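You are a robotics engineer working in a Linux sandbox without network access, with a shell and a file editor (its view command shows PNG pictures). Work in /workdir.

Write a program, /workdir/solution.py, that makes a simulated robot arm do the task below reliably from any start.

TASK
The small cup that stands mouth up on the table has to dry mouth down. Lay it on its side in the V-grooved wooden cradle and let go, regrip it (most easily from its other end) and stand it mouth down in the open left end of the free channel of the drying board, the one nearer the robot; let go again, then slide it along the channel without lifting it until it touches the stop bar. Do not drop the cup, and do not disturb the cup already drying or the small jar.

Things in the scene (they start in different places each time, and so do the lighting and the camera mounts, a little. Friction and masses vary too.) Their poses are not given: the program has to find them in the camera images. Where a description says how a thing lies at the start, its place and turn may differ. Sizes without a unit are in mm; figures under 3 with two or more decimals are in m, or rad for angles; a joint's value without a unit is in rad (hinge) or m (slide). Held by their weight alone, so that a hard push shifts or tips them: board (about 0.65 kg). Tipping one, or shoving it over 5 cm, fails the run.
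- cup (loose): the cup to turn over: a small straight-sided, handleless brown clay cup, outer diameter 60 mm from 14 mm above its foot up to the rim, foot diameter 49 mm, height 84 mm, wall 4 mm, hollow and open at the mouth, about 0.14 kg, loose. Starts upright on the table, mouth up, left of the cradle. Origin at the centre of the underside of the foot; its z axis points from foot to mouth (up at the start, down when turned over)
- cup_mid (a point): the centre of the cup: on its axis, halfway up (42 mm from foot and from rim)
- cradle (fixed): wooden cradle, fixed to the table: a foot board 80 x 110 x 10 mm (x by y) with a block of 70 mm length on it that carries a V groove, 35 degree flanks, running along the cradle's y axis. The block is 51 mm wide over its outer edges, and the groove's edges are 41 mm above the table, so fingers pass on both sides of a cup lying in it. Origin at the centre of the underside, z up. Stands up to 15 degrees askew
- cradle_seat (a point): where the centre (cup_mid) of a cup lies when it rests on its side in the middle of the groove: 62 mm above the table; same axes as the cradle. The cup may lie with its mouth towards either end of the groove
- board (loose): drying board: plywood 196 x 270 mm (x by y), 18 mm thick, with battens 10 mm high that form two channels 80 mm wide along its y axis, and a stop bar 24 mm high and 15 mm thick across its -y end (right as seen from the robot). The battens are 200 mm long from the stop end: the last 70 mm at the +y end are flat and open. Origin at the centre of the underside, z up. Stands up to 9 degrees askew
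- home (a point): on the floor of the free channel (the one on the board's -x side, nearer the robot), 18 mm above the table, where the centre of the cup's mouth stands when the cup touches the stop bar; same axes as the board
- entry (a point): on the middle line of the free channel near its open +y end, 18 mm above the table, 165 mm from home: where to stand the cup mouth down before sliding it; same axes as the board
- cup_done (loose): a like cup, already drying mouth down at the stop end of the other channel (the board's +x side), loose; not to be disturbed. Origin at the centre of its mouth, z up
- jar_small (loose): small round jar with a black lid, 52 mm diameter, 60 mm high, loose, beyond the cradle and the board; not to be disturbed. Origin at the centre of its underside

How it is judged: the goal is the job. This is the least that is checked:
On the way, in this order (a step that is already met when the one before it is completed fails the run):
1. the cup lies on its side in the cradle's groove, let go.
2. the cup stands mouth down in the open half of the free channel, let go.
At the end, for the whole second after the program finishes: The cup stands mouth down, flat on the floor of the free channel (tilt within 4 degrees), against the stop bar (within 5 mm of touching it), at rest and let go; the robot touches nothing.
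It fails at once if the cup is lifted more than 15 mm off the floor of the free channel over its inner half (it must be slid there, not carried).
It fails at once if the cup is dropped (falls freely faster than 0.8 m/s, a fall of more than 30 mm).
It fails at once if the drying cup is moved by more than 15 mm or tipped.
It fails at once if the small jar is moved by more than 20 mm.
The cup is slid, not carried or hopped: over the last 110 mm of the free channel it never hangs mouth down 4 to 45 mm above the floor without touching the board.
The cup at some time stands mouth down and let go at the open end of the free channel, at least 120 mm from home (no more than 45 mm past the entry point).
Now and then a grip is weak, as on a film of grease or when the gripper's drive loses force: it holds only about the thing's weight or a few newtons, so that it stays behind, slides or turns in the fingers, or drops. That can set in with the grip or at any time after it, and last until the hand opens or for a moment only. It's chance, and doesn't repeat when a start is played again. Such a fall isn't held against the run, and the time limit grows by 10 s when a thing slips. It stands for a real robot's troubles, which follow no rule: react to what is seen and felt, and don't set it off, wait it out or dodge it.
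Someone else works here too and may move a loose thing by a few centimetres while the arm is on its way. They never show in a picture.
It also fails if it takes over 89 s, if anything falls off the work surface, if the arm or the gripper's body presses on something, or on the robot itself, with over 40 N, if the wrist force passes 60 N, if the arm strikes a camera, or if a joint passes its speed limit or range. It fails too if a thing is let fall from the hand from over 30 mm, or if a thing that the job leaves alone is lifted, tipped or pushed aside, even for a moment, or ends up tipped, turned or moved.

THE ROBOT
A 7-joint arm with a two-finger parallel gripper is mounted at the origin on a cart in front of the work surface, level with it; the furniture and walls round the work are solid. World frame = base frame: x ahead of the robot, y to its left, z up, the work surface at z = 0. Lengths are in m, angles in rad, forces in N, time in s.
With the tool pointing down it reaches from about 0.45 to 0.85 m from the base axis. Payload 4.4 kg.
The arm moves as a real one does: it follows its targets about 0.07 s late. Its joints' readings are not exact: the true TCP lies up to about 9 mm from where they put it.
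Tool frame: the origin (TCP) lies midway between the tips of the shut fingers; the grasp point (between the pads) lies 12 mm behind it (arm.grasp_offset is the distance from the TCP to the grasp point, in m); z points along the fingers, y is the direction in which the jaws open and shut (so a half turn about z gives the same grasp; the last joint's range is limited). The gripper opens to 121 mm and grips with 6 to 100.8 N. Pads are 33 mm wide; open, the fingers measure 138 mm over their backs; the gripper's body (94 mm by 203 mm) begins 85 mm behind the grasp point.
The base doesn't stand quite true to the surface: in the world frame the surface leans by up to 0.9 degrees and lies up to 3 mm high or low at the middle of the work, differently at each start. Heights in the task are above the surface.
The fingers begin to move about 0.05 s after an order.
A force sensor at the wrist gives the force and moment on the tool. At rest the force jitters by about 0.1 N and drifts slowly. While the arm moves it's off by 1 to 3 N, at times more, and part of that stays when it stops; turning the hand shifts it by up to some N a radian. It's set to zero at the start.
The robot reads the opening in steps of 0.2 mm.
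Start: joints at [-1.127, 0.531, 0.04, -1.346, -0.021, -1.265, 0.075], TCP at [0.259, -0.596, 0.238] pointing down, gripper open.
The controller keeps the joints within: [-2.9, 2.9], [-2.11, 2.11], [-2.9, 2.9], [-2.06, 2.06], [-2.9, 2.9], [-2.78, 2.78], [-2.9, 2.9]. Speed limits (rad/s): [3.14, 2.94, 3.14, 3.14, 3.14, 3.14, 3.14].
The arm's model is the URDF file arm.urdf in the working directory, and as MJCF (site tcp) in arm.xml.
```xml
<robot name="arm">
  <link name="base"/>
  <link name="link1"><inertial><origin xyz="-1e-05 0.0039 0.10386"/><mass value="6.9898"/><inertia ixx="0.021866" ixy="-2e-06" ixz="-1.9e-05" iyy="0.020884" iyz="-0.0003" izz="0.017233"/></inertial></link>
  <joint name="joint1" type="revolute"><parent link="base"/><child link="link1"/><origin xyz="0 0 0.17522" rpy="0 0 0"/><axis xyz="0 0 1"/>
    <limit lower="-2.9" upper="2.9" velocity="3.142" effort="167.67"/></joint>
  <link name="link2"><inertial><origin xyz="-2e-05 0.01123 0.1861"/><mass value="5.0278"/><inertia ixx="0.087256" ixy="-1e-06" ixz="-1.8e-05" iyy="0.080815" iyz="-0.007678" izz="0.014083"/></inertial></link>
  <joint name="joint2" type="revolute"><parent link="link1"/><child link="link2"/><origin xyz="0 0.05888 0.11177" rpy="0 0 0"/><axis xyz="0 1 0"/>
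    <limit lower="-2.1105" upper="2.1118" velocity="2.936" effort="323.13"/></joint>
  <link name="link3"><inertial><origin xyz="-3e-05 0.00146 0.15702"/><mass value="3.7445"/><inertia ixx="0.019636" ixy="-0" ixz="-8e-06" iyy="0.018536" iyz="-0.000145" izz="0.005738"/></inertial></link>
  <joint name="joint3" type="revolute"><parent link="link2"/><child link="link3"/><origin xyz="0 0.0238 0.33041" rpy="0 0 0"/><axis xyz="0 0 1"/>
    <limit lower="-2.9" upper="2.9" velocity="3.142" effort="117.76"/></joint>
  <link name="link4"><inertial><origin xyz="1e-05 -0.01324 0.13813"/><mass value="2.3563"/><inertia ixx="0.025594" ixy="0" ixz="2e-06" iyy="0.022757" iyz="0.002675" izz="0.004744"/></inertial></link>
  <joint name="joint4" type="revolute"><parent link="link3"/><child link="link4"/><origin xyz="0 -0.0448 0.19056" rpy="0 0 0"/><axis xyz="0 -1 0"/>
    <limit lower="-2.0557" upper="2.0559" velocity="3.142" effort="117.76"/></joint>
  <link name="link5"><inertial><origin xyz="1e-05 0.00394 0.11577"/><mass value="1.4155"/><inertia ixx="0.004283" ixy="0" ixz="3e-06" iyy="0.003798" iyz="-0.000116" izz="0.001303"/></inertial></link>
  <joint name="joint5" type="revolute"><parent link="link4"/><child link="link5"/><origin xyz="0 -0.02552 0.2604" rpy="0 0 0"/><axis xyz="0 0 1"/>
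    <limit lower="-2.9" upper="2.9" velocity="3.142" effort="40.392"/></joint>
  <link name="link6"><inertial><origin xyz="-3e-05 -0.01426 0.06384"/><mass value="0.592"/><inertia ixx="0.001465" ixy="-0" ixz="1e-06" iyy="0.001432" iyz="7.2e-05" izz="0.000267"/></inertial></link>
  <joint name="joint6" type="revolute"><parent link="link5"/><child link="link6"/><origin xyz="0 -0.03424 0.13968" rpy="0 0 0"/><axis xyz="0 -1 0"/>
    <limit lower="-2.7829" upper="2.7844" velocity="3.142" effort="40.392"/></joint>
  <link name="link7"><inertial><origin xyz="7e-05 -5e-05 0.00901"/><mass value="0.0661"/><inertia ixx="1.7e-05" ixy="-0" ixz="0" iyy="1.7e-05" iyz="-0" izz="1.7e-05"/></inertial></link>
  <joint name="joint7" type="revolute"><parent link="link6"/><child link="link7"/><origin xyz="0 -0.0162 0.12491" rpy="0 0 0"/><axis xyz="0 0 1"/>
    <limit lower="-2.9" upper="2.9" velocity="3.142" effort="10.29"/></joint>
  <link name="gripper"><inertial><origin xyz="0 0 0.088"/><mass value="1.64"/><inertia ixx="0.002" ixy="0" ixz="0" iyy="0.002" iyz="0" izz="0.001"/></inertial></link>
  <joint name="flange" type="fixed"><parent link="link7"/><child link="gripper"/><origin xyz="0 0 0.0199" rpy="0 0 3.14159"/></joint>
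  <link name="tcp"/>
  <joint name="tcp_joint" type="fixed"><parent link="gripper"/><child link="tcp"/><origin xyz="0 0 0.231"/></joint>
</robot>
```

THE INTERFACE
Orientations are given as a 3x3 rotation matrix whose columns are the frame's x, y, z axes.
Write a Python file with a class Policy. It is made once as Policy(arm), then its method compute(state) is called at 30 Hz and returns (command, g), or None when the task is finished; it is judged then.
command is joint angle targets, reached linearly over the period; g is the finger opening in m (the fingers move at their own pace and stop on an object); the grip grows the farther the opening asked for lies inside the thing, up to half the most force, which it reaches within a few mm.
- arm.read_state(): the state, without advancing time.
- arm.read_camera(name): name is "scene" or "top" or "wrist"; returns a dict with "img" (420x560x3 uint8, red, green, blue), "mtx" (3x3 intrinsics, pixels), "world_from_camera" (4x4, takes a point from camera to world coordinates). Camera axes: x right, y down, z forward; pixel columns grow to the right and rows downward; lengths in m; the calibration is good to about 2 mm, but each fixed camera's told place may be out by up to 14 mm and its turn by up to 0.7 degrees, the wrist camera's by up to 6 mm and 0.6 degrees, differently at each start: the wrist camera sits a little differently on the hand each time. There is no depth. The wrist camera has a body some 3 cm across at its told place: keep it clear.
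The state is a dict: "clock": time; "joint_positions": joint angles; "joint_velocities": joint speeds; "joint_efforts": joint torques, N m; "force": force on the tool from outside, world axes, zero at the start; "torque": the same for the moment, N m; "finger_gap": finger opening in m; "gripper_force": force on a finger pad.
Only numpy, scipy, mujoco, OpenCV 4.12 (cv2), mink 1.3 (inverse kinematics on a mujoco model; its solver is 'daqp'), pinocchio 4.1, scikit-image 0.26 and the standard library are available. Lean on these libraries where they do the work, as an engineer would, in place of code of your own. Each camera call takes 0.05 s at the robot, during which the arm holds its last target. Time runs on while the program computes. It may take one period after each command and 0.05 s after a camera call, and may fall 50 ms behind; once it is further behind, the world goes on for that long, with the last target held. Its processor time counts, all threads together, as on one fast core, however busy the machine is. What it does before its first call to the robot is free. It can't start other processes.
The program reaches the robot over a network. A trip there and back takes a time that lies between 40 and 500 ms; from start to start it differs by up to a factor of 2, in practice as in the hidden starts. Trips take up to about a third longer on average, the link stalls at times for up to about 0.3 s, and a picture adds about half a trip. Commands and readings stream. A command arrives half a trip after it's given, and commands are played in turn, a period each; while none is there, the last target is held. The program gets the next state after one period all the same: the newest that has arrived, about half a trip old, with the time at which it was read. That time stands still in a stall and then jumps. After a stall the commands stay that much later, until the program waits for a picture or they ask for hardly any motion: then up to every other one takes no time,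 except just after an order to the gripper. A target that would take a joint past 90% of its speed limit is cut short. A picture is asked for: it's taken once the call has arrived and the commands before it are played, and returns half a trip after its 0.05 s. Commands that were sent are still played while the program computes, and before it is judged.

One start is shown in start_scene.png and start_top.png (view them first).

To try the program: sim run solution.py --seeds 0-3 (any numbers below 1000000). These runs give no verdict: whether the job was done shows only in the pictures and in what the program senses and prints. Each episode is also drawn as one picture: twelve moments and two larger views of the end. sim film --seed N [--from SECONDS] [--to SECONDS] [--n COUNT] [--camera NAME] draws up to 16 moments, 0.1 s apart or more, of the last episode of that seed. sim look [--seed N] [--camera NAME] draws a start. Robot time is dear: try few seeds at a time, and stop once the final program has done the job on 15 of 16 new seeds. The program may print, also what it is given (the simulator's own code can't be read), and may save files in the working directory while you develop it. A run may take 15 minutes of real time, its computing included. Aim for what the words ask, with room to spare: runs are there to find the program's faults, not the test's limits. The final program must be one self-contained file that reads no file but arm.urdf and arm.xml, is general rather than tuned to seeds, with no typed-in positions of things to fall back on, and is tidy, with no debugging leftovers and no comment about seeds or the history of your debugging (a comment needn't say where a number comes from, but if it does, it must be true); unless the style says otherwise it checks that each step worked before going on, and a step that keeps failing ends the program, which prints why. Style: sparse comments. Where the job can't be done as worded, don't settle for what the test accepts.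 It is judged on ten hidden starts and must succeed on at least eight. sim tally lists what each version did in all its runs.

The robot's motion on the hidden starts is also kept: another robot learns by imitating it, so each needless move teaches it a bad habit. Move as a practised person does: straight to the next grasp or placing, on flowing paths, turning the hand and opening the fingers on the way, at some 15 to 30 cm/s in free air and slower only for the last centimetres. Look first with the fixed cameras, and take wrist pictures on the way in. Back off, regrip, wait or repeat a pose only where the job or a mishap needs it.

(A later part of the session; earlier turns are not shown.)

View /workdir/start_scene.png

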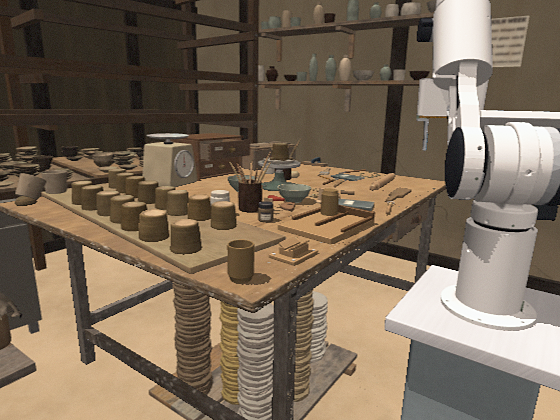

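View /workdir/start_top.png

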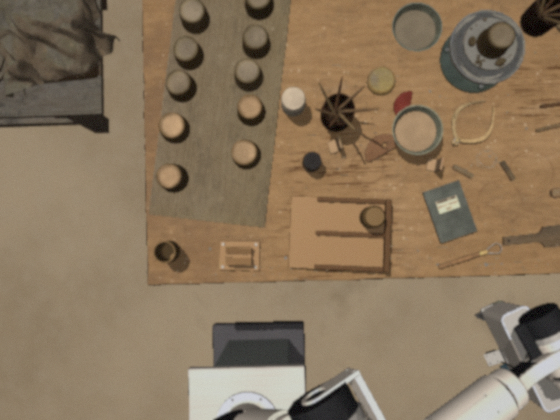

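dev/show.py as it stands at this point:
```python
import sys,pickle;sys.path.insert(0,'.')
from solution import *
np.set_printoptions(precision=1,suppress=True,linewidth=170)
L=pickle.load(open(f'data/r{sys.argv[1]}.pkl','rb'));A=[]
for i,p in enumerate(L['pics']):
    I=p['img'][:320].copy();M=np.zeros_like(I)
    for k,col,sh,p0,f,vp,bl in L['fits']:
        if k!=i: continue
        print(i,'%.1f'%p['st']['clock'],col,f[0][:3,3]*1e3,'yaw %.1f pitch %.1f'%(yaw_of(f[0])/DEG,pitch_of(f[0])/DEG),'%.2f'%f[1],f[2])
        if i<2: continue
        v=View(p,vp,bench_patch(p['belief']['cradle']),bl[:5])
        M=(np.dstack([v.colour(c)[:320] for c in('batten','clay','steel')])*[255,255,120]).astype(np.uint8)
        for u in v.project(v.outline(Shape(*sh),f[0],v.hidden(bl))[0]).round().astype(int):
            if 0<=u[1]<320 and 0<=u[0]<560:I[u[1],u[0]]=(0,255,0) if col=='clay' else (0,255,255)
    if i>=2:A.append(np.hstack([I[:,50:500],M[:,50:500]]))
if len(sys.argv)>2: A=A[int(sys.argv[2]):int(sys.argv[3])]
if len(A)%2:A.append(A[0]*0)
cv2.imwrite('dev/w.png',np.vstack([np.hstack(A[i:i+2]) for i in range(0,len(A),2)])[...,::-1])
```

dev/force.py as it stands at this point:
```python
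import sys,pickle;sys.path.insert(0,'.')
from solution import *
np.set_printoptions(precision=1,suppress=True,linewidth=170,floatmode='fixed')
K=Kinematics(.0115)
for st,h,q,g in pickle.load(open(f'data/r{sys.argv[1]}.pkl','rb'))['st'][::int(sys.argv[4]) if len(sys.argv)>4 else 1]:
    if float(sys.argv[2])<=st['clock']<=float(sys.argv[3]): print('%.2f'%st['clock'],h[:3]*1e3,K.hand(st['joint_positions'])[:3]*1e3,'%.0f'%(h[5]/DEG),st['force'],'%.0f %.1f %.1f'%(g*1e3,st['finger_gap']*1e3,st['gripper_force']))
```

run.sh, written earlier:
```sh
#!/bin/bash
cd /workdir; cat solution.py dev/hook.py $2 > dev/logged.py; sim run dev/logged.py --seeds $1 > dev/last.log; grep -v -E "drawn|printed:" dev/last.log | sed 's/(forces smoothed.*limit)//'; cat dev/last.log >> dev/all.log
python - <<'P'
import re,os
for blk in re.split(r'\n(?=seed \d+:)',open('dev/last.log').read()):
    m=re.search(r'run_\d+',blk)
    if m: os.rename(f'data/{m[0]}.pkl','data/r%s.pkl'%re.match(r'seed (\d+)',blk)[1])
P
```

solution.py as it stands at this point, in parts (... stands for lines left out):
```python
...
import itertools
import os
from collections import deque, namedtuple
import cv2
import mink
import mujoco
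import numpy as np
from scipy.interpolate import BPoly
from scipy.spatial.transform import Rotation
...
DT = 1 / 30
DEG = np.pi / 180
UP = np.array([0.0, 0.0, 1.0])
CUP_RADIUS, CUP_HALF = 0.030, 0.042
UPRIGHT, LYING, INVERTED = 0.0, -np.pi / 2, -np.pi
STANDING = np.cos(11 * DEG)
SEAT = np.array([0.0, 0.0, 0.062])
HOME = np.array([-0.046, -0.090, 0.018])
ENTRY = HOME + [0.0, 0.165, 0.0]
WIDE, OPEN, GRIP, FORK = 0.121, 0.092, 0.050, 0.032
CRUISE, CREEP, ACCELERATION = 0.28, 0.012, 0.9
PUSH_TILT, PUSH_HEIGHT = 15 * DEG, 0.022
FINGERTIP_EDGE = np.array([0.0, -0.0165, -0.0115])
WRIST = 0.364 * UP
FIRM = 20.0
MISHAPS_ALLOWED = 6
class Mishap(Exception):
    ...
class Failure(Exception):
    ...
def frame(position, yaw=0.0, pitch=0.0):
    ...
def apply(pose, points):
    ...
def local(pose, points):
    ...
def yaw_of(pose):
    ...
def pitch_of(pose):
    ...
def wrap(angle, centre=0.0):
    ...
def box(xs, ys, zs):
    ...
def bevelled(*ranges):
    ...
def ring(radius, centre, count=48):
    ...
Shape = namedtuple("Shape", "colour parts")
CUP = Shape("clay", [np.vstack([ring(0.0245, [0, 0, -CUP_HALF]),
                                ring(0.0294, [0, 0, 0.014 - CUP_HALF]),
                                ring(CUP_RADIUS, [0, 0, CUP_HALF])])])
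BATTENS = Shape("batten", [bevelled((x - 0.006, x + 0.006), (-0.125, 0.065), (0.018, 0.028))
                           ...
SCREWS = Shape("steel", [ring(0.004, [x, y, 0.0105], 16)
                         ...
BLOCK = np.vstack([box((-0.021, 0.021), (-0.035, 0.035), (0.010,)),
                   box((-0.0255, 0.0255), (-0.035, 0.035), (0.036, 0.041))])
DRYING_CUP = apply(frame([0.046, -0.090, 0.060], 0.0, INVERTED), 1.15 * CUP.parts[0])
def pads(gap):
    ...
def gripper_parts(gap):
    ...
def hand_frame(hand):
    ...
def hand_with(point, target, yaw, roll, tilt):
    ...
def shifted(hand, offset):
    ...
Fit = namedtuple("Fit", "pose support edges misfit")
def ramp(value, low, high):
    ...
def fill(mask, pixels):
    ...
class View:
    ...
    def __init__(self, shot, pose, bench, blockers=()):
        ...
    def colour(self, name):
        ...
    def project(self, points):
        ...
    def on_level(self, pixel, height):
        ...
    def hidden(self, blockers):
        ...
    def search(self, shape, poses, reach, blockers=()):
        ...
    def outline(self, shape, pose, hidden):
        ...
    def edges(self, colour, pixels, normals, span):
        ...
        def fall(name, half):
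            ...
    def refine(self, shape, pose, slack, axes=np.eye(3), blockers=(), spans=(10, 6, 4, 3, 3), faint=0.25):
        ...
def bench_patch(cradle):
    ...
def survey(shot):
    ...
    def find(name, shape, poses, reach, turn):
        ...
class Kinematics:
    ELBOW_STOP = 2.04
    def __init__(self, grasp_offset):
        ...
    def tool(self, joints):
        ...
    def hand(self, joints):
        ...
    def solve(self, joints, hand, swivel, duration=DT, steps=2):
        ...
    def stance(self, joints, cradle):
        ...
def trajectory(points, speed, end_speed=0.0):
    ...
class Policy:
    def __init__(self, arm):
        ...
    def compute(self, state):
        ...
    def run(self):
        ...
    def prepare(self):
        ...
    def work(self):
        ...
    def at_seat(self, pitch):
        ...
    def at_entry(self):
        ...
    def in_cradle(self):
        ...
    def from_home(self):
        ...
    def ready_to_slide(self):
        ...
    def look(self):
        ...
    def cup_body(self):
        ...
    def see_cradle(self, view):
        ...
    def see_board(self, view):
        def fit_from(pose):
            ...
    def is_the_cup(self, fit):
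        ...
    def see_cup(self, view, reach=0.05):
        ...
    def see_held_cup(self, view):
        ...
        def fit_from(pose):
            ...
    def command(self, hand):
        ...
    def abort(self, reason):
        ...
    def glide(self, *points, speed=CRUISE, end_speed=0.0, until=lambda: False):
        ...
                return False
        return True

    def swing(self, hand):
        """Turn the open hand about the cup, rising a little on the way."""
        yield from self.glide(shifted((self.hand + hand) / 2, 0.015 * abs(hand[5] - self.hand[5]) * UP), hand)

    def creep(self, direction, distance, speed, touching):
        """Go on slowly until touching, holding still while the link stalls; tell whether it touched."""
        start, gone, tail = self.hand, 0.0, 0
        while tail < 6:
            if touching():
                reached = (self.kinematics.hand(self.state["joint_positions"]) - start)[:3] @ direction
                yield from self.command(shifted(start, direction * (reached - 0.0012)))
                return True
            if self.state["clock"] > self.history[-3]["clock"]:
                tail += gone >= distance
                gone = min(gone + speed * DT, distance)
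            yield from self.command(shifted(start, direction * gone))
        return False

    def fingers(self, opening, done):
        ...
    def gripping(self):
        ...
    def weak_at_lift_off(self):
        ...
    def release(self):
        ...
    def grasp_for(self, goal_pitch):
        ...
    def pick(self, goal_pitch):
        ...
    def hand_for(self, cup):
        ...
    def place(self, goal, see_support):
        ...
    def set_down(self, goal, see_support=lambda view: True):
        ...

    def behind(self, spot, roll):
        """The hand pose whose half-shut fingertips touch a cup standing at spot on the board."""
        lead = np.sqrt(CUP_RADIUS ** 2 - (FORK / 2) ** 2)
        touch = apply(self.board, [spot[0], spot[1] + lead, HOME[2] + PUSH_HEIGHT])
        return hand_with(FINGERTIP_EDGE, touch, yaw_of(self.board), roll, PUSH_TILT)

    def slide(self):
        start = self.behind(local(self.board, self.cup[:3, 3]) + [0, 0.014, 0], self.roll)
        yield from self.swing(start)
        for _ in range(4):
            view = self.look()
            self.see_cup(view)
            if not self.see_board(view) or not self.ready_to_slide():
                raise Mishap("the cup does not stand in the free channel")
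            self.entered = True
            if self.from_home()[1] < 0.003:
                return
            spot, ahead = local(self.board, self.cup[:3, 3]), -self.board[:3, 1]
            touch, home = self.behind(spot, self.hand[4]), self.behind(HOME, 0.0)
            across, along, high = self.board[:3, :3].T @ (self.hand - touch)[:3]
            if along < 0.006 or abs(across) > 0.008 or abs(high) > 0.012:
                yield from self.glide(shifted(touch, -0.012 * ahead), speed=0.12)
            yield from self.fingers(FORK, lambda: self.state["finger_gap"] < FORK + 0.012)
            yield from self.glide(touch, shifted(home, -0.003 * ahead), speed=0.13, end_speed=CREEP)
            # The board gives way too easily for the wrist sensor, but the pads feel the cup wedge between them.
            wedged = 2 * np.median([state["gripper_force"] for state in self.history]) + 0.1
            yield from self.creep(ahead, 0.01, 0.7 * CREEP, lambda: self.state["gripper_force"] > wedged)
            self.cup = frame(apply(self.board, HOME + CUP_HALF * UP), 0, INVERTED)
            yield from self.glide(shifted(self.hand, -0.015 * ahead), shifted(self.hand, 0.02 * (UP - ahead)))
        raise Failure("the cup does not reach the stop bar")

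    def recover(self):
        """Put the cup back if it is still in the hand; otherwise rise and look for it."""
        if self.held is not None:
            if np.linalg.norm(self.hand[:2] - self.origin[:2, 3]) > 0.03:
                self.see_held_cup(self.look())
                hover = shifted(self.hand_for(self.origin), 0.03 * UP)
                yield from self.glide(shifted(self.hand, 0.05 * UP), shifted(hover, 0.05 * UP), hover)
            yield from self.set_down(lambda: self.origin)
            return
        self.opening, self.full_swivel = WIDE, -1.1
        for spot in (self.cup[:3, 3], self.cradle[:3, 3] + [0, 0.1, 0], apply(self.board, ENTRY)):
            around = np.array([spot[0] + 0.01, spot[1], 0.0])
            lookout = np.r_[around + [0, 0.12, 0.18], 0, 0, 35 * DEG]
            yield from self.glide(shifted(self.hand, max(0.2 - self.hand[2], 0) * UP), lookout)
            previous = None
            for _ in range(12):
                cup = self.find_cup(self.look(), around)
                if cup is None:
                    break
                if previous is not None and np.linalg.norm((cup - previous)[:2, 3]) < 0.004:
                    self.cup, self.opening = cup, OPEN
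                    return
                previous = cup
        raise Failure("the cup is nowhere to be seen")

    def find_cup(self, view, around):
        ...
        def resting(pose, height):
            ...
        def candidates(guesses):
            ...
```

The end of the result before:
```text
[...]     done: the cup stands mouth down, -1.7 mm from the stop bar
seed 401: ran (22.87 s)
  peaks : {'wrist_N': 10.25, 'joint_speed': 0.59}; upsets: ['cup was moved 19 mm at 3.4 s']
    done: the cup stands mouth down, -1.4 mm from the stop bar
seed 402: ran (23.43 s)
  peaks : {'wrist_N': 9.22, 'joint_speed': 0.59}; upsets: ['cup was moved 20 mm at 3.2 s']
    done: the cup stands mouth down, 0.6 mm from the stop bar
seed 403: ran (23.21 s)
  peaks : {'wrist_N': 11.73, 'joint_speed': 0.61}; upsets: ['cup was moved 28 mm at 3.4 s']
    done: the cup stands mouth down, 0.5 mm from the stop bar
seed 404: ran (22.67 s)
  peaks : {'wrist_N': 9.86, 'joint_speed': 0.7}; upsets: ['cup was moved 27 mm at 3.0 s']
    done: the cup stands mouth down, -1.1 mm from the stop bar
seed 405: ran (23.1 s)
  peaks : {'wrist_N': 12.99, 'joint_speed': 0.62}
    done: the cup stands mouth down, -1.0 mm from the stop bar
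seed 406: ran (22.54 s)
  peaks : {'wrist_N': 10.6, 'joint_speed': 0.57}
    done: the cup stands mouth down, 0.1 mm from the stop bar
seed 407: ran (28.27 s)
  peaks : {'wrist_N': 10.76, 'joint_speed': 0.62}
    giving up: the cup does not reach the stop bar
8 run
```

```bash
cd /workdir; sim film --seed 407 --from 18 --to 28.2 --n 12 --camera wrist; dev/run.sh 407; python dev/replay.py 407;  python dev/show.py 407 4 10 | tail -16; python dev/force.py 407 19.8 22.2 2; cp $(ls -t pics/part*407* | head -1) dev/t.png
```

View /workdir/dev/t.png

View /workdir/dev/w.png

```text
picture: /workdir/pics/part_3_407.png
seed 407: ran (27.91 s, 0.06 s of it while the program computed)
  peaks : {'wrist_N': 10.59, 'joint_speed': 0.62}
    creep t=10.0 True 5.8 mm
    creep t=16.3 True 4.2 mm
    creep t=20.3 True -22.5 mm
    creep t=22.2 True -1.2 mm
    creep t=24.1 True 0.2 mm
    creep t=26.0 True 0.8 mm
    giving up: the cup does not reach the stop bar
    run_442994 stance -0.9 0.1 from_home [ 0.  0. -0.] q4min -1.975
1 run
407 2 | Cup [465.2 226.6  39.1] 0.0 0.99 107 n2 | steel1 [441.9 -11.7  -3.2] 9.9 1.00 25 n1 20ms
407 3 | Cup [465.5 225.7  37.8] 0.0 0.99 124 n2 18ms
407 4 | held [440.8 -11.4  86.3] -89.9 1.00 85 n1 | steel1 [445.4 -16.9   1.3] 10.9 1.00 32 n1 17ms
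407 5 | Cup [443.1 -16.4  57.5] -90.0 1.00 77 n2 | board1 [ 513.6 -280.5   -4.8] 8.0 0.77 85 n2 40ms
407 6 | held [ 455.3 -212.2   83.0] -180.0 1.00 52 n1 | board1 [ 515.3 -277.4    4.0] 8.2 0.87 137 n1 32ms
407 7 | Cup [ 458.3 -207.3   60.1] -180.0 0.98 164 n2 | board1 [ 514.8 -273.1    0.5] 7.9 0.80 85 n2 45ms
407 8 | Cup [ 480.3 -363.6   59.5] -180.0 0.80 123 n2 | board1 [ 514.7 -273.4    2.4] 8.0 0.81 72 n1 34ms
407 9 | Cup [ 479.9 -364.3   62.0] -180.0 0.86 130 n2 | board1 [ 514.7 -273.7    2.2] 7.8 0.89 68 n1 34ms
407 10 | Cup [ 480.3 -364.9   62.5] -180.0 0.93 141 n2 | board1 [ 514.6 -273.7    2.4] 7.9 0.92 68 n1 34ms
5 12.4 batten [ 513.6 -280.5   -4.8] yaw 8.0 pitch -0.1 0.76 84
6 15.2 clay [ 455.3 -212.2   83. ] yaw 7.8 pitch -181.5 1.00 52
6 15.2 batten [ 515.3 -277.4    4. ] yaw 8.2 pitch -0.0 0.87 137
7 18.1 clay [ 458.3 -207.3   60.1] yaw 8.2 pitch -180.0 0.98 164
7 18.1 clay [ 458.3 -207.3   60.1] yaw 8.2 pitch -180.0 0.98 164
7 18.1 batten [ 514.8 -273.1    0.5] yaw 7.9 pitch 0.0 0.80 85
7 18.1 batten [ 508.2 -225.8    0.2] yaw 8.1 pitch 0.1 0.44 59
8 21.1 clay [ 480.3 -363.6   59.6] yaw 0.0 pitch -180.0 0.80 122
8 21.1 clay [ 480.3 -363.6   59.5] yaw 0.0 pitch -180.0 0.80 123
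8 21.1 batten [ 514.7 -273.4    2.4] yaw 8.0 pitch 0.0 0.81 72
9 22.9 clay [ 479.9 -364.3   62. ] yaw 0.0 pitch -180.0 0.86 130
9 22.9 clay [ 479.9 -364.3   62.1] yaw 0.0 pitch -180.0 0.85 129
9 22.9 batten [ 514.7 -273.7    2.2] yaw 7.8 pitch -0.0 0.89 68
10 24.7 clay [ 480.3 -364.9   62.5] yaw 0.0 pitch -180.0 0.93 141
10 24.7 clay [ 480.3 -364.9   62.5] yaw 0.0 pitch -180.0 0.93 141
10 24.7 batten [ 514.6 -273.7    2.4] yaw 7.9 pitch -0.0 0.92 68
20.00 [ 473.8 -313.2   47.3] [ 467.5 -278.7   47.8] 15 [-0.3 -0.3  0.5] 32 31.9 0.0
20.00 [ 474.5 -318.7   47.3] [ 467.5 -278.7   47.8] 15 [-0.3 -0.3  0.5] 32 31.9 0.0
20.00 [ 474.9 -321.2   47.3] [ 467.5 -278.7   47.8] 15 [-0.3 -0.3  0.5] 32 31.9 0.0
20.23 [ 475.0 -321.8   47.3] [ 472.9 -297.0   47.3] 15 [-0.2  0.2 -0.1] 32 31.9 0.1
20.28 [ 471.8 -299.3   47.3] [ 473.4 -304.3   47.3] 15 [-0.3 -0.9  0.5] 32 31.9 0.0
20.36 [ 471.8 -298.8   47.3] [ 474.1 -311.9   47.1] 15 [-0.3  0.2  0.3] 32 31.9 0.2
20.42 [ 471.4 -296.2   47.5] [ 474.7 -317.3   47.0] 15 [ 0.1 -0.6  0.5] 32 31.9 0.1
20.48 [ 470.6 -290.4   49.5] [ 474.9 -321.1   46.9] 15 [ 0.2 -0.8  0.2] 32 31.9 0.1
20.55 [ 469.8 -284.5   55.3] [ 474.2 -321.9   47.0] 15 [  4.2 -10.3  -0.9] 32 31.9 0.0
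20.62 [ 469.3 -281.1   62.0] [ 470.2 -307.2   46.9] 15 [-3.7  4.4 -0.4] 32 31.9 0.0
20.69 [ 469.1 -279.9   65.9] [ 472.1 -296.8   46.9] 15 [-0.1  1.9  0.2] 32 31.9 0.0
20.76 [ 469.1 -279.5   67.1] [ 473.0 -294.9   47.4] 15 [ 0.3 -1.0  0.5] 32 31.9 0.0
20.82 [ 469.1 -279.5   67.2] [ 471.6 -291.9   48.2] 15 [ 0.2 -1.7 -1.1] 32 31.9 0.0
21.22 [ 469.2 -280.2   66.8] [ 469.8 -279.8   68.4] 15 [-0.0  0.2  0.1] 32 31.9 0.0
21.27 [ 469.5 -282.9   65.1] [ 469.5 -279.7   67.8] 15 [ 0.1  0.2 -0.2] 32 31.9 0.0
21.36 [ 470.1 -288.0   61.8] [ 469.1 -279.8   67.2] 15 [0.2 0.5 0.4] 32 31.9 0.0
21.42 [ 470.9 -294.4   57.7] [ 468.6 -280.6   66.3] 15 [-0.4  1.1  0.5] 32 31.9 0.0
21.48 [ 471.7 -300.7   53.7] [ 469.0 -283.5   64.0] 15 [-0.1  1.4  0.7] 32 31.9 0.0
21.56 [ 472.2 -305.3   50.7] [ 470.2 -290.1   59.9] 15 [-0.0  0.4  0.4] 32 31.9 0.0
21.62 [ 472.5 -307.4   49.4] [ 470.9 -297.3   55.4] 15 [-0.0 -0.1  0.3] 32 31.9 0.0
21.68 [ 472.5 -307.9   49.1] [ 470.9 -303.0   51.8] 15 [-0.2 -0.7  0.1] 32 31.9 0.0
21.74 [ 472.6 -308.1   49.1] [ 470.9 -306.9   49.0] 15 [-0.0 -1.0 -0.6] 32 31.9 0.0
21.81 [ 472.8 -310.1   49.1] [ 471.2 -308.7   47.5] 15 [-0.2 -0.5 -0.2] 32 31.9 0.0
21.89 [ 473.5 -314.5   49.1] [ 471.6 -308.8   47.7] 15 [-0.1  0.4  0.0] 32 31.9 0.0
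21.95 [ 474.3 -319.1   49.1] [ 472.1 -308.9   48.2] 15 [-0.4  1.1  0.2] 32 31.9 0.0
22.02 [ 474.8 -321.6   49.1] [ 473.4 -310.6   48.8] 15 [-0.2  1.2 -0.3] 32 31.9 0.0
22.09 [ 474.9 -322.2   49.1] [ 475.0 -315.7   49.5] 15 [-0.2  0.3  0.5] 32 31.9 0.0
22.15 [ 475.0 -322.8   49.1] [ 475.5 -319.9   49.7] 15 [-0.0 -0.8  0.6] 32 31.9 0.0
```

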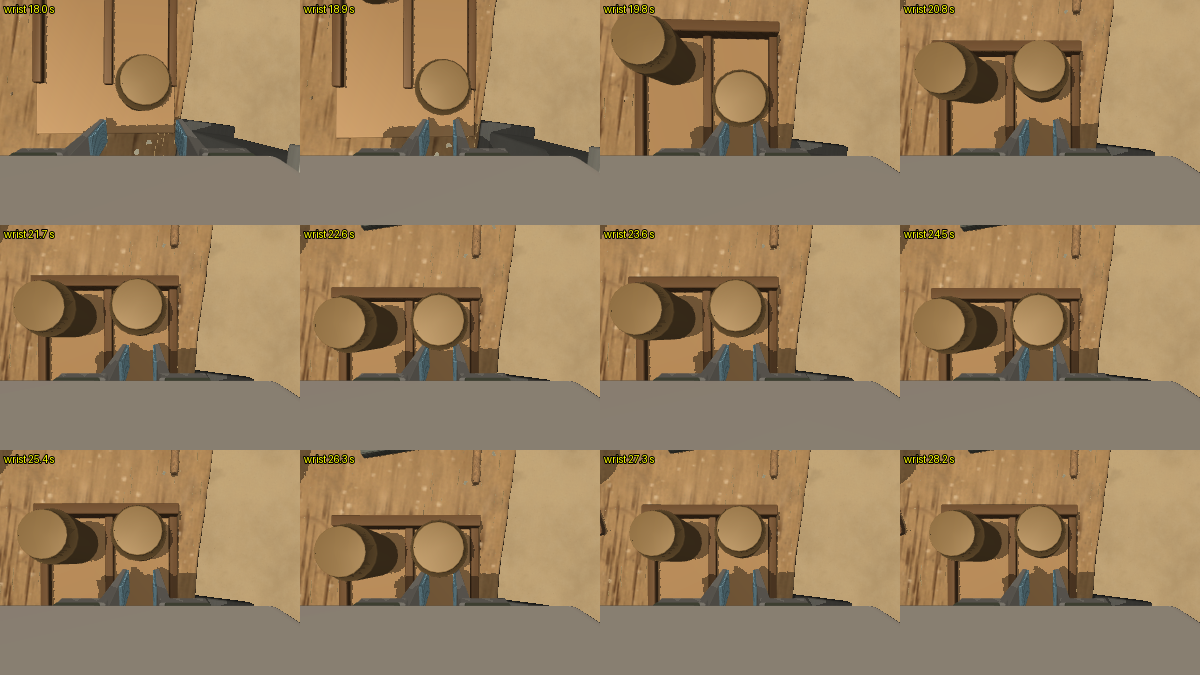

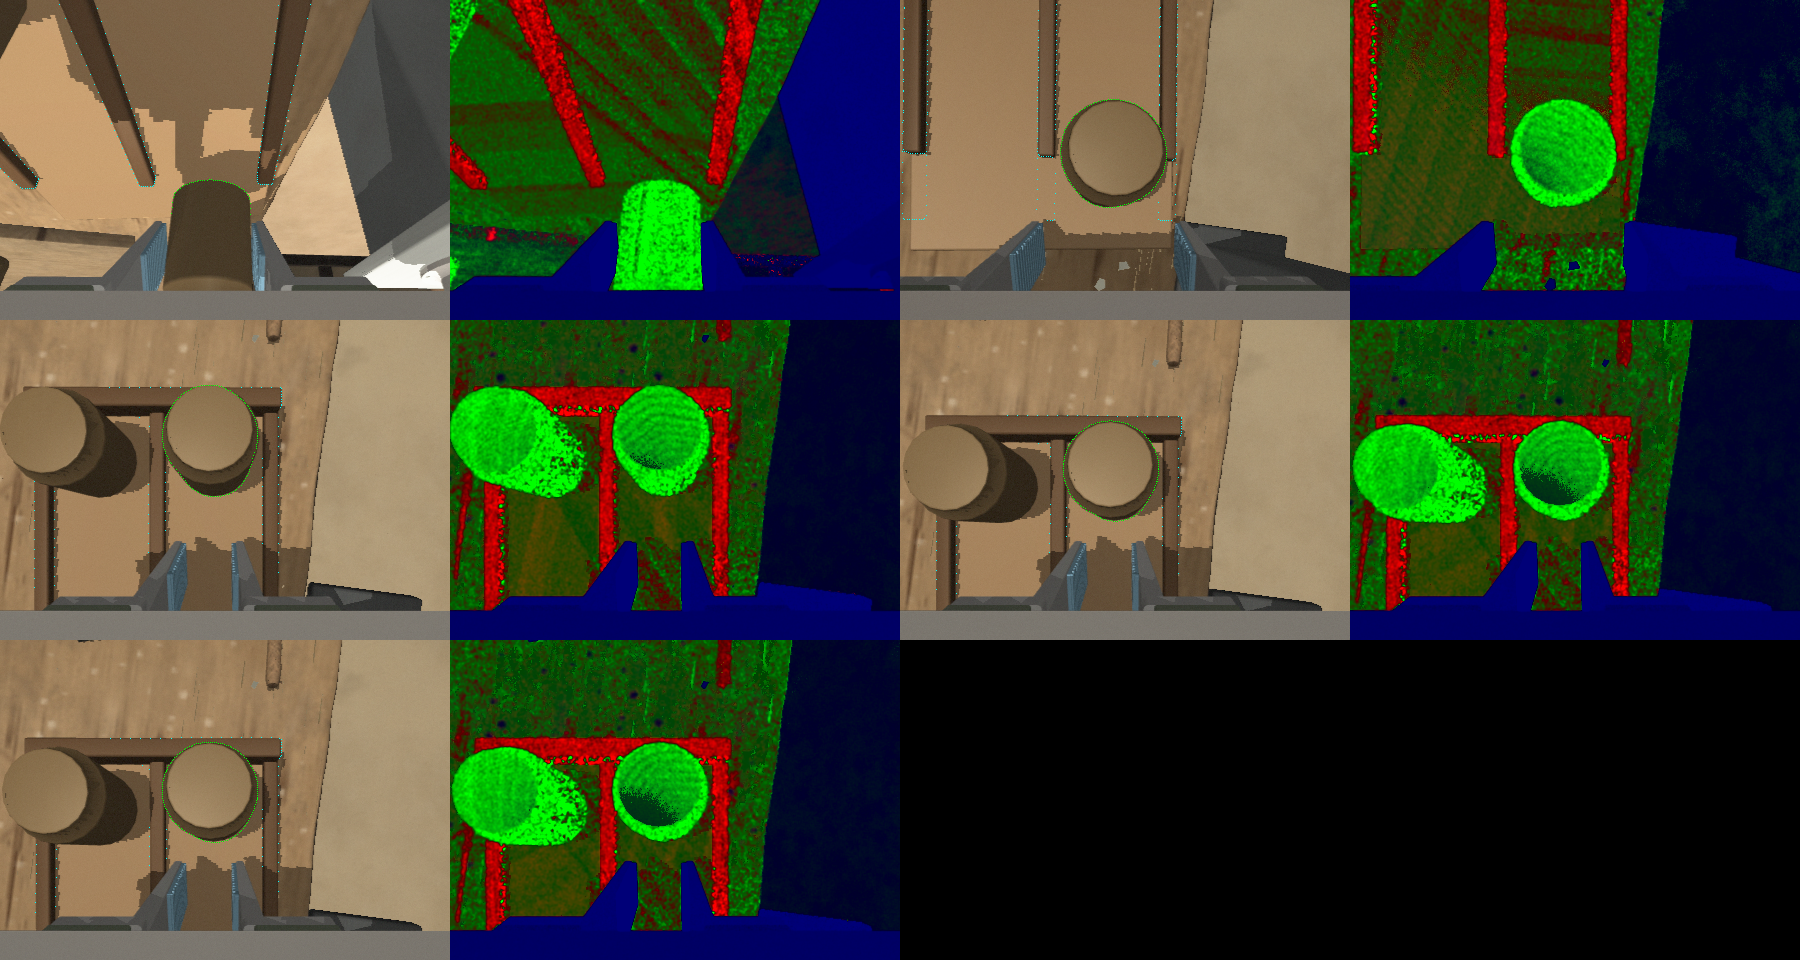

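```bash
cd /workdir; cat > dev/push2.py <<'E'
import sys,pickle;sys.path.insert(0,'.')
from solution import *
K=Kinematics(.0115)
for sd in sys.argv[1:]:
    L=pickle.load(open(f'data/r{sd}.pkl','rb'));B=L['pics'][-1]['belief']['board'];R=[]
    for st,h,q,g in L['st']:
        if g==FORK:
            tip=local(B,apply(hand_frame(K.hand(st['joint_positions'])),FINGERTIP_EDGE));R.append([-(tip[1]-.0254-HOME[1])*1e3,st['gripper_force']])
    R=np.array(R);f=R[(R[:,0]>-70)&(R[:,0]<-3),1];print(sd,'free med %.2f max %.2f'%(np.median(f),f.max()),'end',np.sort(R[R[:,0]>-3,1])[-5:].round(2))
E
python dev/push2.py 7 8 10 12 13 17 18 100 101 102 103 104 105 305 407
```

```text
7 free med 0.16 max 0.17 end [0.37 0.59 0.63 0.68 0.72]
8 free med 0.22 max 0.23 end [0.82 0.82 0.82 0.82 0.82]
10 free med 0.15 max 0.30 end [0.99 1.   1.04 1.04 1.09]
12 free med 0.39 max 0.40 end [0.83 0.95 0.97 0.98 1.01]
13 free med 0.18 max 0.27 end [0.91 0.91 0.95 0.95 0.97]
17 free med 0.12 max 0.13 end [0.85 0.85 0.86 0.91 0.91]
18 free med 0.17 max 0.19 end [0.56 0.62 0.72 0.81 0.83]
100 free med 0.36 max 0.41 end [0.94 1.12 1.28 1.36 1.42]
101 free med 0.24 max 0.24 end [0.64 0.76 0.76 0.81 0.82]
102 free med 0.26 max 0.27 end [0.69 0.7  0.71 0.74 0.76]
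103 free med 0.13 max 0.13 end [0.8  0.81 0.81 0.81 0.84]
104 free med 0.19 max 0.21 end [0.71 0.71 0.71 0.72 0.74]
105 free med 0.30 max 0.31 end [1.   1.01 1.03 1.04 1.09]
305 free med 0.13 max 0.18 end [0.32 0.37 0.53 0.77 0.92]
407 free med 0.00 max 0.18 end [0.12 0.12 0.14 0.15 0.15]
```

```bash
cd /workdir; python - <<'E'
s=open('solution.py').read()
def rep(a,b):
    global s
    assert a in s,a
    s=s.replace(a,b)
def between(a,b,new):
    global s
    i=s.index(a);j=s.index(b,i);s=s[:i]+new+s[j:]
between("    def slide(","    def recover(",'''    def slide(self):
        yield from self.swing(self.behind(local(self.board, self.cup[:3, 3]) + [0, 0.014, 0], self.roll))
        for pushes in itertools.count():
            view = self.look()
            self.see_cup(view)
            if not self.see_board(view) or not self.ready_to_slide():
                raise Mishap("the cup does not stand in the free channel")
            self.entered = True
            if self.from_home()[1] < 0.0025:
                return
            if pushes == 3:
                raise Failure("the cup does not reach the stop bar")
            yield from self.push()

    def push(self):
        def at_bar():
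            # The board gives way easily; the pads, with the cup wedged between them, feel it sooner than the wrist.
            resisted = self.state["gripper_force"] > wedged or (rest - self.state["force"]) @ ahead > 1.8
            return resisted and self.progress(home, ahead) > -0.006

        ahead = -self.board[:3, 1]
        touch, home = self.behind(local(self.board, self.cup[:3, 3]), self.hand[4]), self.behind(HOME, 0.0)
        across, along, high = (self.hand - touch)[:3] @ self.board[:3, :3]
        if along < 0.006 or abs(across) > 0.008 or abs(high) > 0.012:
            yield from self.glide(shifted(touch, -0.012 * ahead), speed=0.12)
        yield from self.fingers(FORK, lambda: self.state["finger_gap"] < FORK + 0.012)
        rest = np.median([state["force"] for state in self.history], axis=0)
        yield from self.glide(touch, shifted(home, -0.003 * ahead), speed=0.13, end_speed=CREEP)
        wedged = max(np.median([state["gripper_force"] for state in self.history]) + 0.27, 0.45)
        yield from self.creep(ahead, 0.01, 0.7 * CREEP, at_bar)
        self.cup = frame(apply(self.board, HOME + CUP_HALF * UP), 0, INVERTED)
        yield from self.glide(shifted(self.hand, -0.015 * ahead), shifted(self.hand, 0.02 * (UP - ahead)))

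''')
rep('''                reached = (self.kinematics.hand(self.state["joint_positions"]) - start)[:3] @ direction
                yield from self.command(shifted(start, direction * (reached - 0.0012)))''','''                yield from self.command(shifted(start, direction * (self.progress(start, direction) - 0.0012)))''')
rep('''    def creep(''','''    def progress(self, start, direction):
        return (self.kinematics.hand(self.state["joint_positions"]) - start)[:3] @ direction

    def creep(''')
open('solution.py','w').write(s)
E
dev/run.sh 407; python dev/replay.py 407 | tail -2;  sim run solution.py --seeds 500-507 | sed 's/(forces smoothed.*limit)//' | grep -v -E "printed|drawn"
```

```text
seed 407: ran (23.78 s, 0.07 s of it while the program computed)
  peaks : {'wrist_N': 15.5, 'joint_speed': 0.62}
    creep t=10.2 True 5.6 mm
    creep t=16.5 True 4.4 mm
    creep t=21.6 True 6.5 mm
    done: the cup stands mouth down, -0.7 mm from the stop bar
    run_442994 stance -0.9 0.1 from_home [ 0.1 -0.7 -0.7] q4min -1.975
1 run
407 7 | Cup [ 458.3 -207.6   60.1] -180.0 0.98 165 n2 | board1 [ 514.8 -272.8    0.3] 8.0 0.77 83 n2 47ms
407 8 | Cup [ 482.1 -371.6   61.7] -180.0 0.91 139 n2 | board1 [ 514.6 -275.3    2.5] 8.2 0.88 60 n1 32ms
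seed 500: ran (22.37 s)
  peaks : {'wrist_N': 11.44, 'joint_speed': 0.67}; upsets: ['cup was moved 22 mm at 3.3 s']
    done: the cup stands mouth down, 1.5 mm from the stop bar
seed 501: ran (22.79 s)
  peaks : {'wrist_N': 12.21, 'joint_speed': 0.66}
    done: the cup stands mouth down, 0.4 mm from the stop bar
seed 502: ran (24.01 s)
  peaks : {'wrist_N': 18.94, 'joint_speed': 0.59}; upsets: ['cup was moved 20 mm at 3.4 s']
    done: the cup stands mouth down, -1.1 mm from the stop bar
seed 503: ran (21.47 s)
  peaks : {'wrist_N': 10.2, 'joint_speed': 0.52}
    done: the cup stands mouth down, -0.6 mm from the stop bar
seed 504: ran (23.18 s)
  peaks : {'wrist_N': 12.97, 'joint_speed': 0.59}
    done: the cup stands mouth down, 0.2 mm from the stop bar
seed 505: ran (23.64 s)
  peaks : {'wrist_N': 17.3, 'joint_speed': 0.65}
    done: the cup stands mouth down, 0.3 mm from the stop bar
seed 506: ran (23.2 s)
  peaks : {'wrist_N': 13.5, 'joint_speed': 0.63}; upsets: ['cup was moved 34 mm at 3.3 s']
    done: the cup stands mouth down, 1.8 mm from the stop bar
seed 507: ran (22.32 s)
  peaks : {'wrist_N': 15.2, 'joint_speed': 0.61}
    done: the cup stands mouth down, 0.7 mm from the stop bar
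8 run
```

```bash
cd /workdir; sim run solution.py --seeds 508-515 | sed 's/(forces smoothed.*limit)//' | grep -v -E "printed|drawn"; sim tally solution.py | tail -12; python - <<'E'
import cv2,glob,numpy as np
A=[]
for s in range(500,516):
    I=cv2.imread(sorted(glob.glob(f'pics/film_*_{s}.png'))[-1]);A.append(cv2.putText(cv2.resize(I[675:1015,:600],None,fx=.8,fy=.8),str(s),(400,30),0,1,(255,255,255),2))
cv2.imwrite('dev/t.png',np.vstack([np.hstack(A[i:i+4]) for i in range(0,16,4)]))
E
sim film --seed 506 --from 9 --to 23 --n 16 --camera wrist; cp $(ls -t pics/part*506* | head -1) dev/w.png
```

View /workdir/dev/t.png

View /workdir/dev/w.png

```text
seed 508: ran (22.02 s)
  peaks : {'wrist_N': 12.24, 'joint_speed': 0.6}; upsets: ['cup was moved 34 mm at 3.2 s']
    done: the cup stands mouth down, -0.9 mm from the stop bar
seed 509: ran (22.02 s)
  peaks : {'wrist_N': 20.25, 'joint_speed': 0.66}
    done: the cup stands mouth down, -0.2 mm from the stop bar
seed 510: ran (22.65 s)
  peaks : {'wrist_N': 12.44, 'joint_speed': 0.57}
    done: the cup stands mouth down, -0.1 mm from the stop bar
seed 511: ran (22.74 s)
  peaks : {'wrist_N': 21.65, 'joint_speed': 0.68}
    done: the cup stands mouth down, 0.1 mm from the stop bar
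seed 512: ran (24.9 s)
  peaks : {'wrist_N': 14.04, 'joint_speed': 0.64}
    12.3 s: the grip went weak
    done: the cup stands mouth down, 0.2 mm from the stop bar
seed 513: ran (22.9 s)
  peaks : {'wrist_N': 12.95, 'joint_speed': 0.66}; upsets: ['cup was moved 31 mm at 3.2 s']
    done: the cup stands mouth down, -1.8 mm from the stop bar
seed 514: ran (22.18 s)
  peaks : {'wrist_N': 14.13, 'joint_speed': 0.69}
    done: the cup stands mouth down, 0.8 mm from the stop bar
seed 515: ran (22.97 s)
  peaks : {'wrist_N': 12.49, 'joint_speed': 0.64}
    done: the cup stands mouth down, -1.1 mm from the stop bar
8 run
version 5, dev/logged.py: 4 runs, on seeds 15-16,20,23; peak wrist force 18 N, highest fall 0 mm, largest shift of a thing to be left alone 2 mm
version 6, dev/logged.py: 6 runs, on seeds 100-105; peak wrist force 17 N, highest fall 0 mm, largest shift of a thing to be left alone 6 mm
version 7, dev/logged.py: 3 runs, on seeds 7,12,18; peak wrist force 22 N, highest fall 0 mm, largest shift of a thing to be left alone 1 mm
version 8, dev/logged.py: 1 runs, on seeds 17; peak wrist force 12 N, highest fall 0 mm, largest shift of a thing to be left alone 1 mm
version 9, solution.py: 6 runs, on seeds 200-205; peak wrist force 22 N, highest fall 0 mm, largest shift of a thing to be left alone 3 mm
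version 10, dev/logged.py: 2 runs, on seeds 10,13; peak wrist force 25 N, highest fall 0 mm, largest shift of a thing to be left alone 2 mm
version 11, solution.py: 8 runs, on seeds 300-307; peak wrist force 26 N, highest fall 0 mm, largest shift of a thing to be left alone 2 mm
version 12, dev/logged.py: 1 runs, on seeds 305; peak wrist force 19 N, highest fall 0 mm, largest shift of a thing to be left alone 0 mm
version 13, solution.py: 8 runs, on seeds 400-407; peak wrist force 13 N, highest fall 0 mm, largest shift of a thing to be left alone 2 mm
version 14, dev/logged.py: 1 runs, on seeds 407; peak wrist force 11 N, highest fall 0 mm, largest shift of a thing to be left alone 0 mm
version 15, dev/logged.py: 1 runs, on seeds 407; peak wrist force 16 N, highest fall 0 mm, largest shift of a thing to be left alone 1 mm
version 16, solution.py as it stands: 16 runs, on seeds 500-515; peak wrist force 22 N, highest fall 0 mm, largest shift of a thing to be left alone 2 mm
picture: /workdir/pics/part_4_506.png
```

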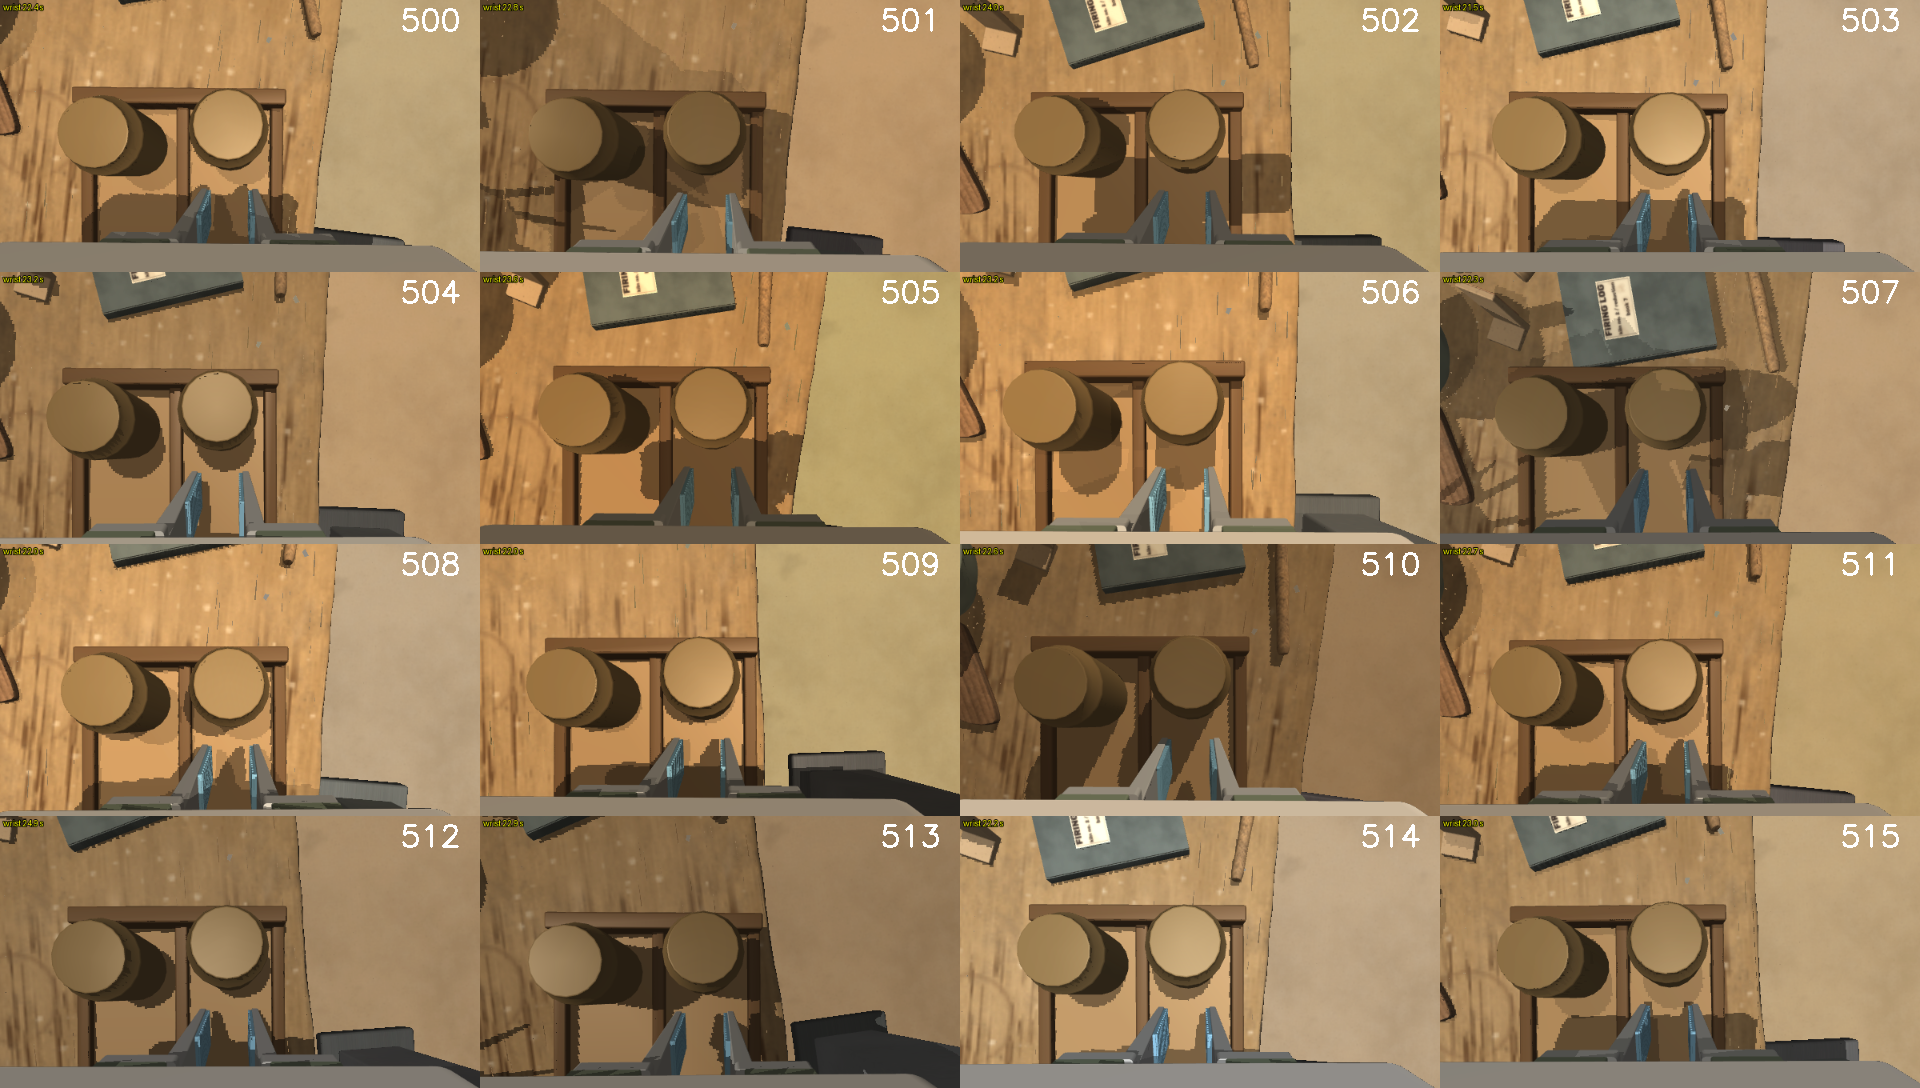

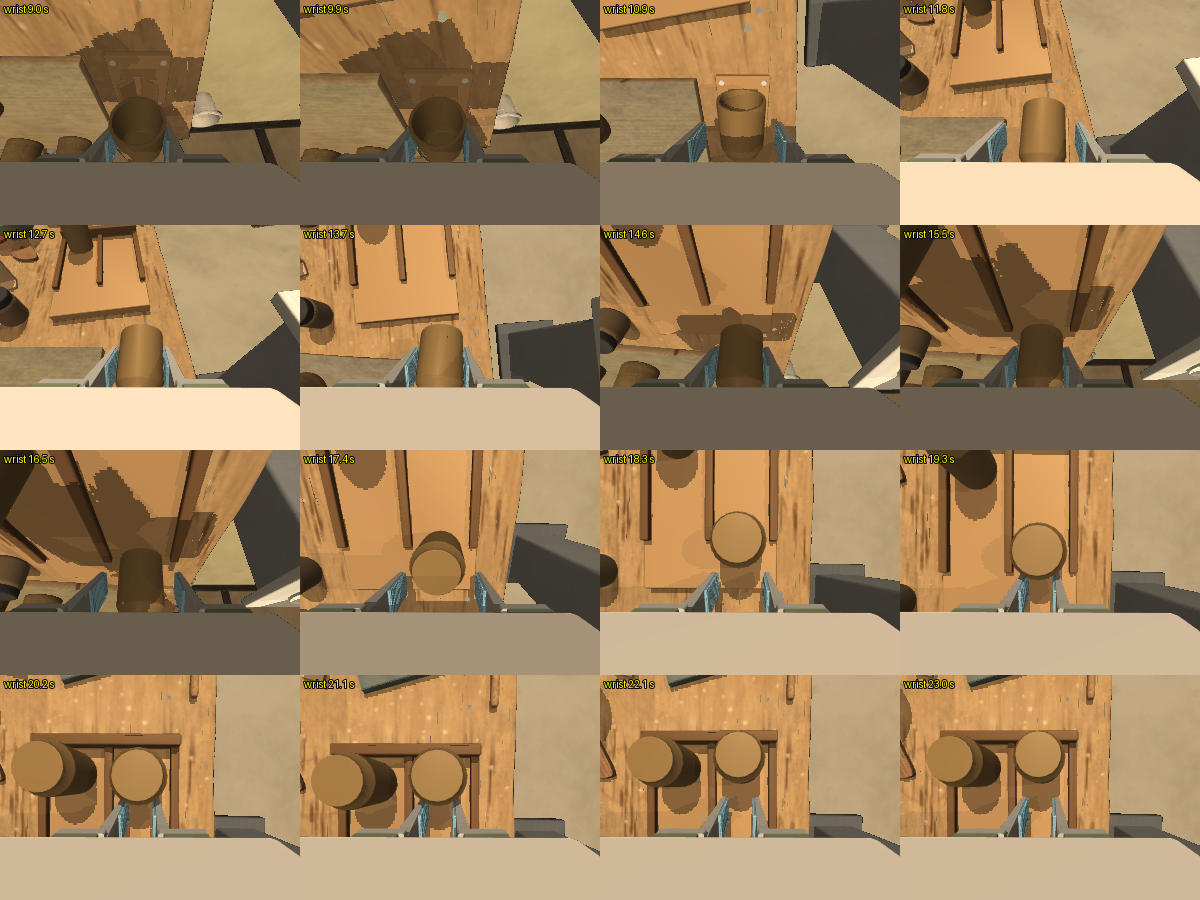

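```bash
cd /workdir; grep -n -i -E "print\(|seed|pickle|open\(|^import|^from" solution.py; wc -l solution.py; sim tally | head -5
```

```text
2:import itertools
3:import os
4:from collections import deque, namedtuple
6:import cv2
7:import mink
8:import mujoco
9:import numpy as np
10:from scipy.interpolate import BPoly
11:from scipy.spatial.transform import Rotation
417:                    print(f"done: the cup stands mouth down, {1000 * self.from_home()[1]:.1f} mm from the stop bar")
420:                    print(f"{self.state['clock']:.1f} s: {mishap}")
423:            print(f"giving up: {failure}")
812 solution.py
versions 1-4: 31 runs
version 5, dev/logged.py: 4 runs, on seeds 15-16,20,23; peak wrist force 18 N, highest fall 0 mm, largest shift of a thing to be left alone 2 mm
version 6, dev/logged.py: 6 runs, on seeds 100-105; peak wrist force 17 N, highest fall 0 mm, largest shift of a thing to be left alone 6 mm
version 7, dev/logged.py: 3 runs, on seeds 7,12,18; peak wrist force 22 N, highest fall 0 mm, largest shift of a thing to be left alone 1 mm
version 8, dev/logged.py: 1 runs, on seeds 17; peak wrist force 12 N, highest fall 0 mm, largest shift of a thing to be left alone 1 mm
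```

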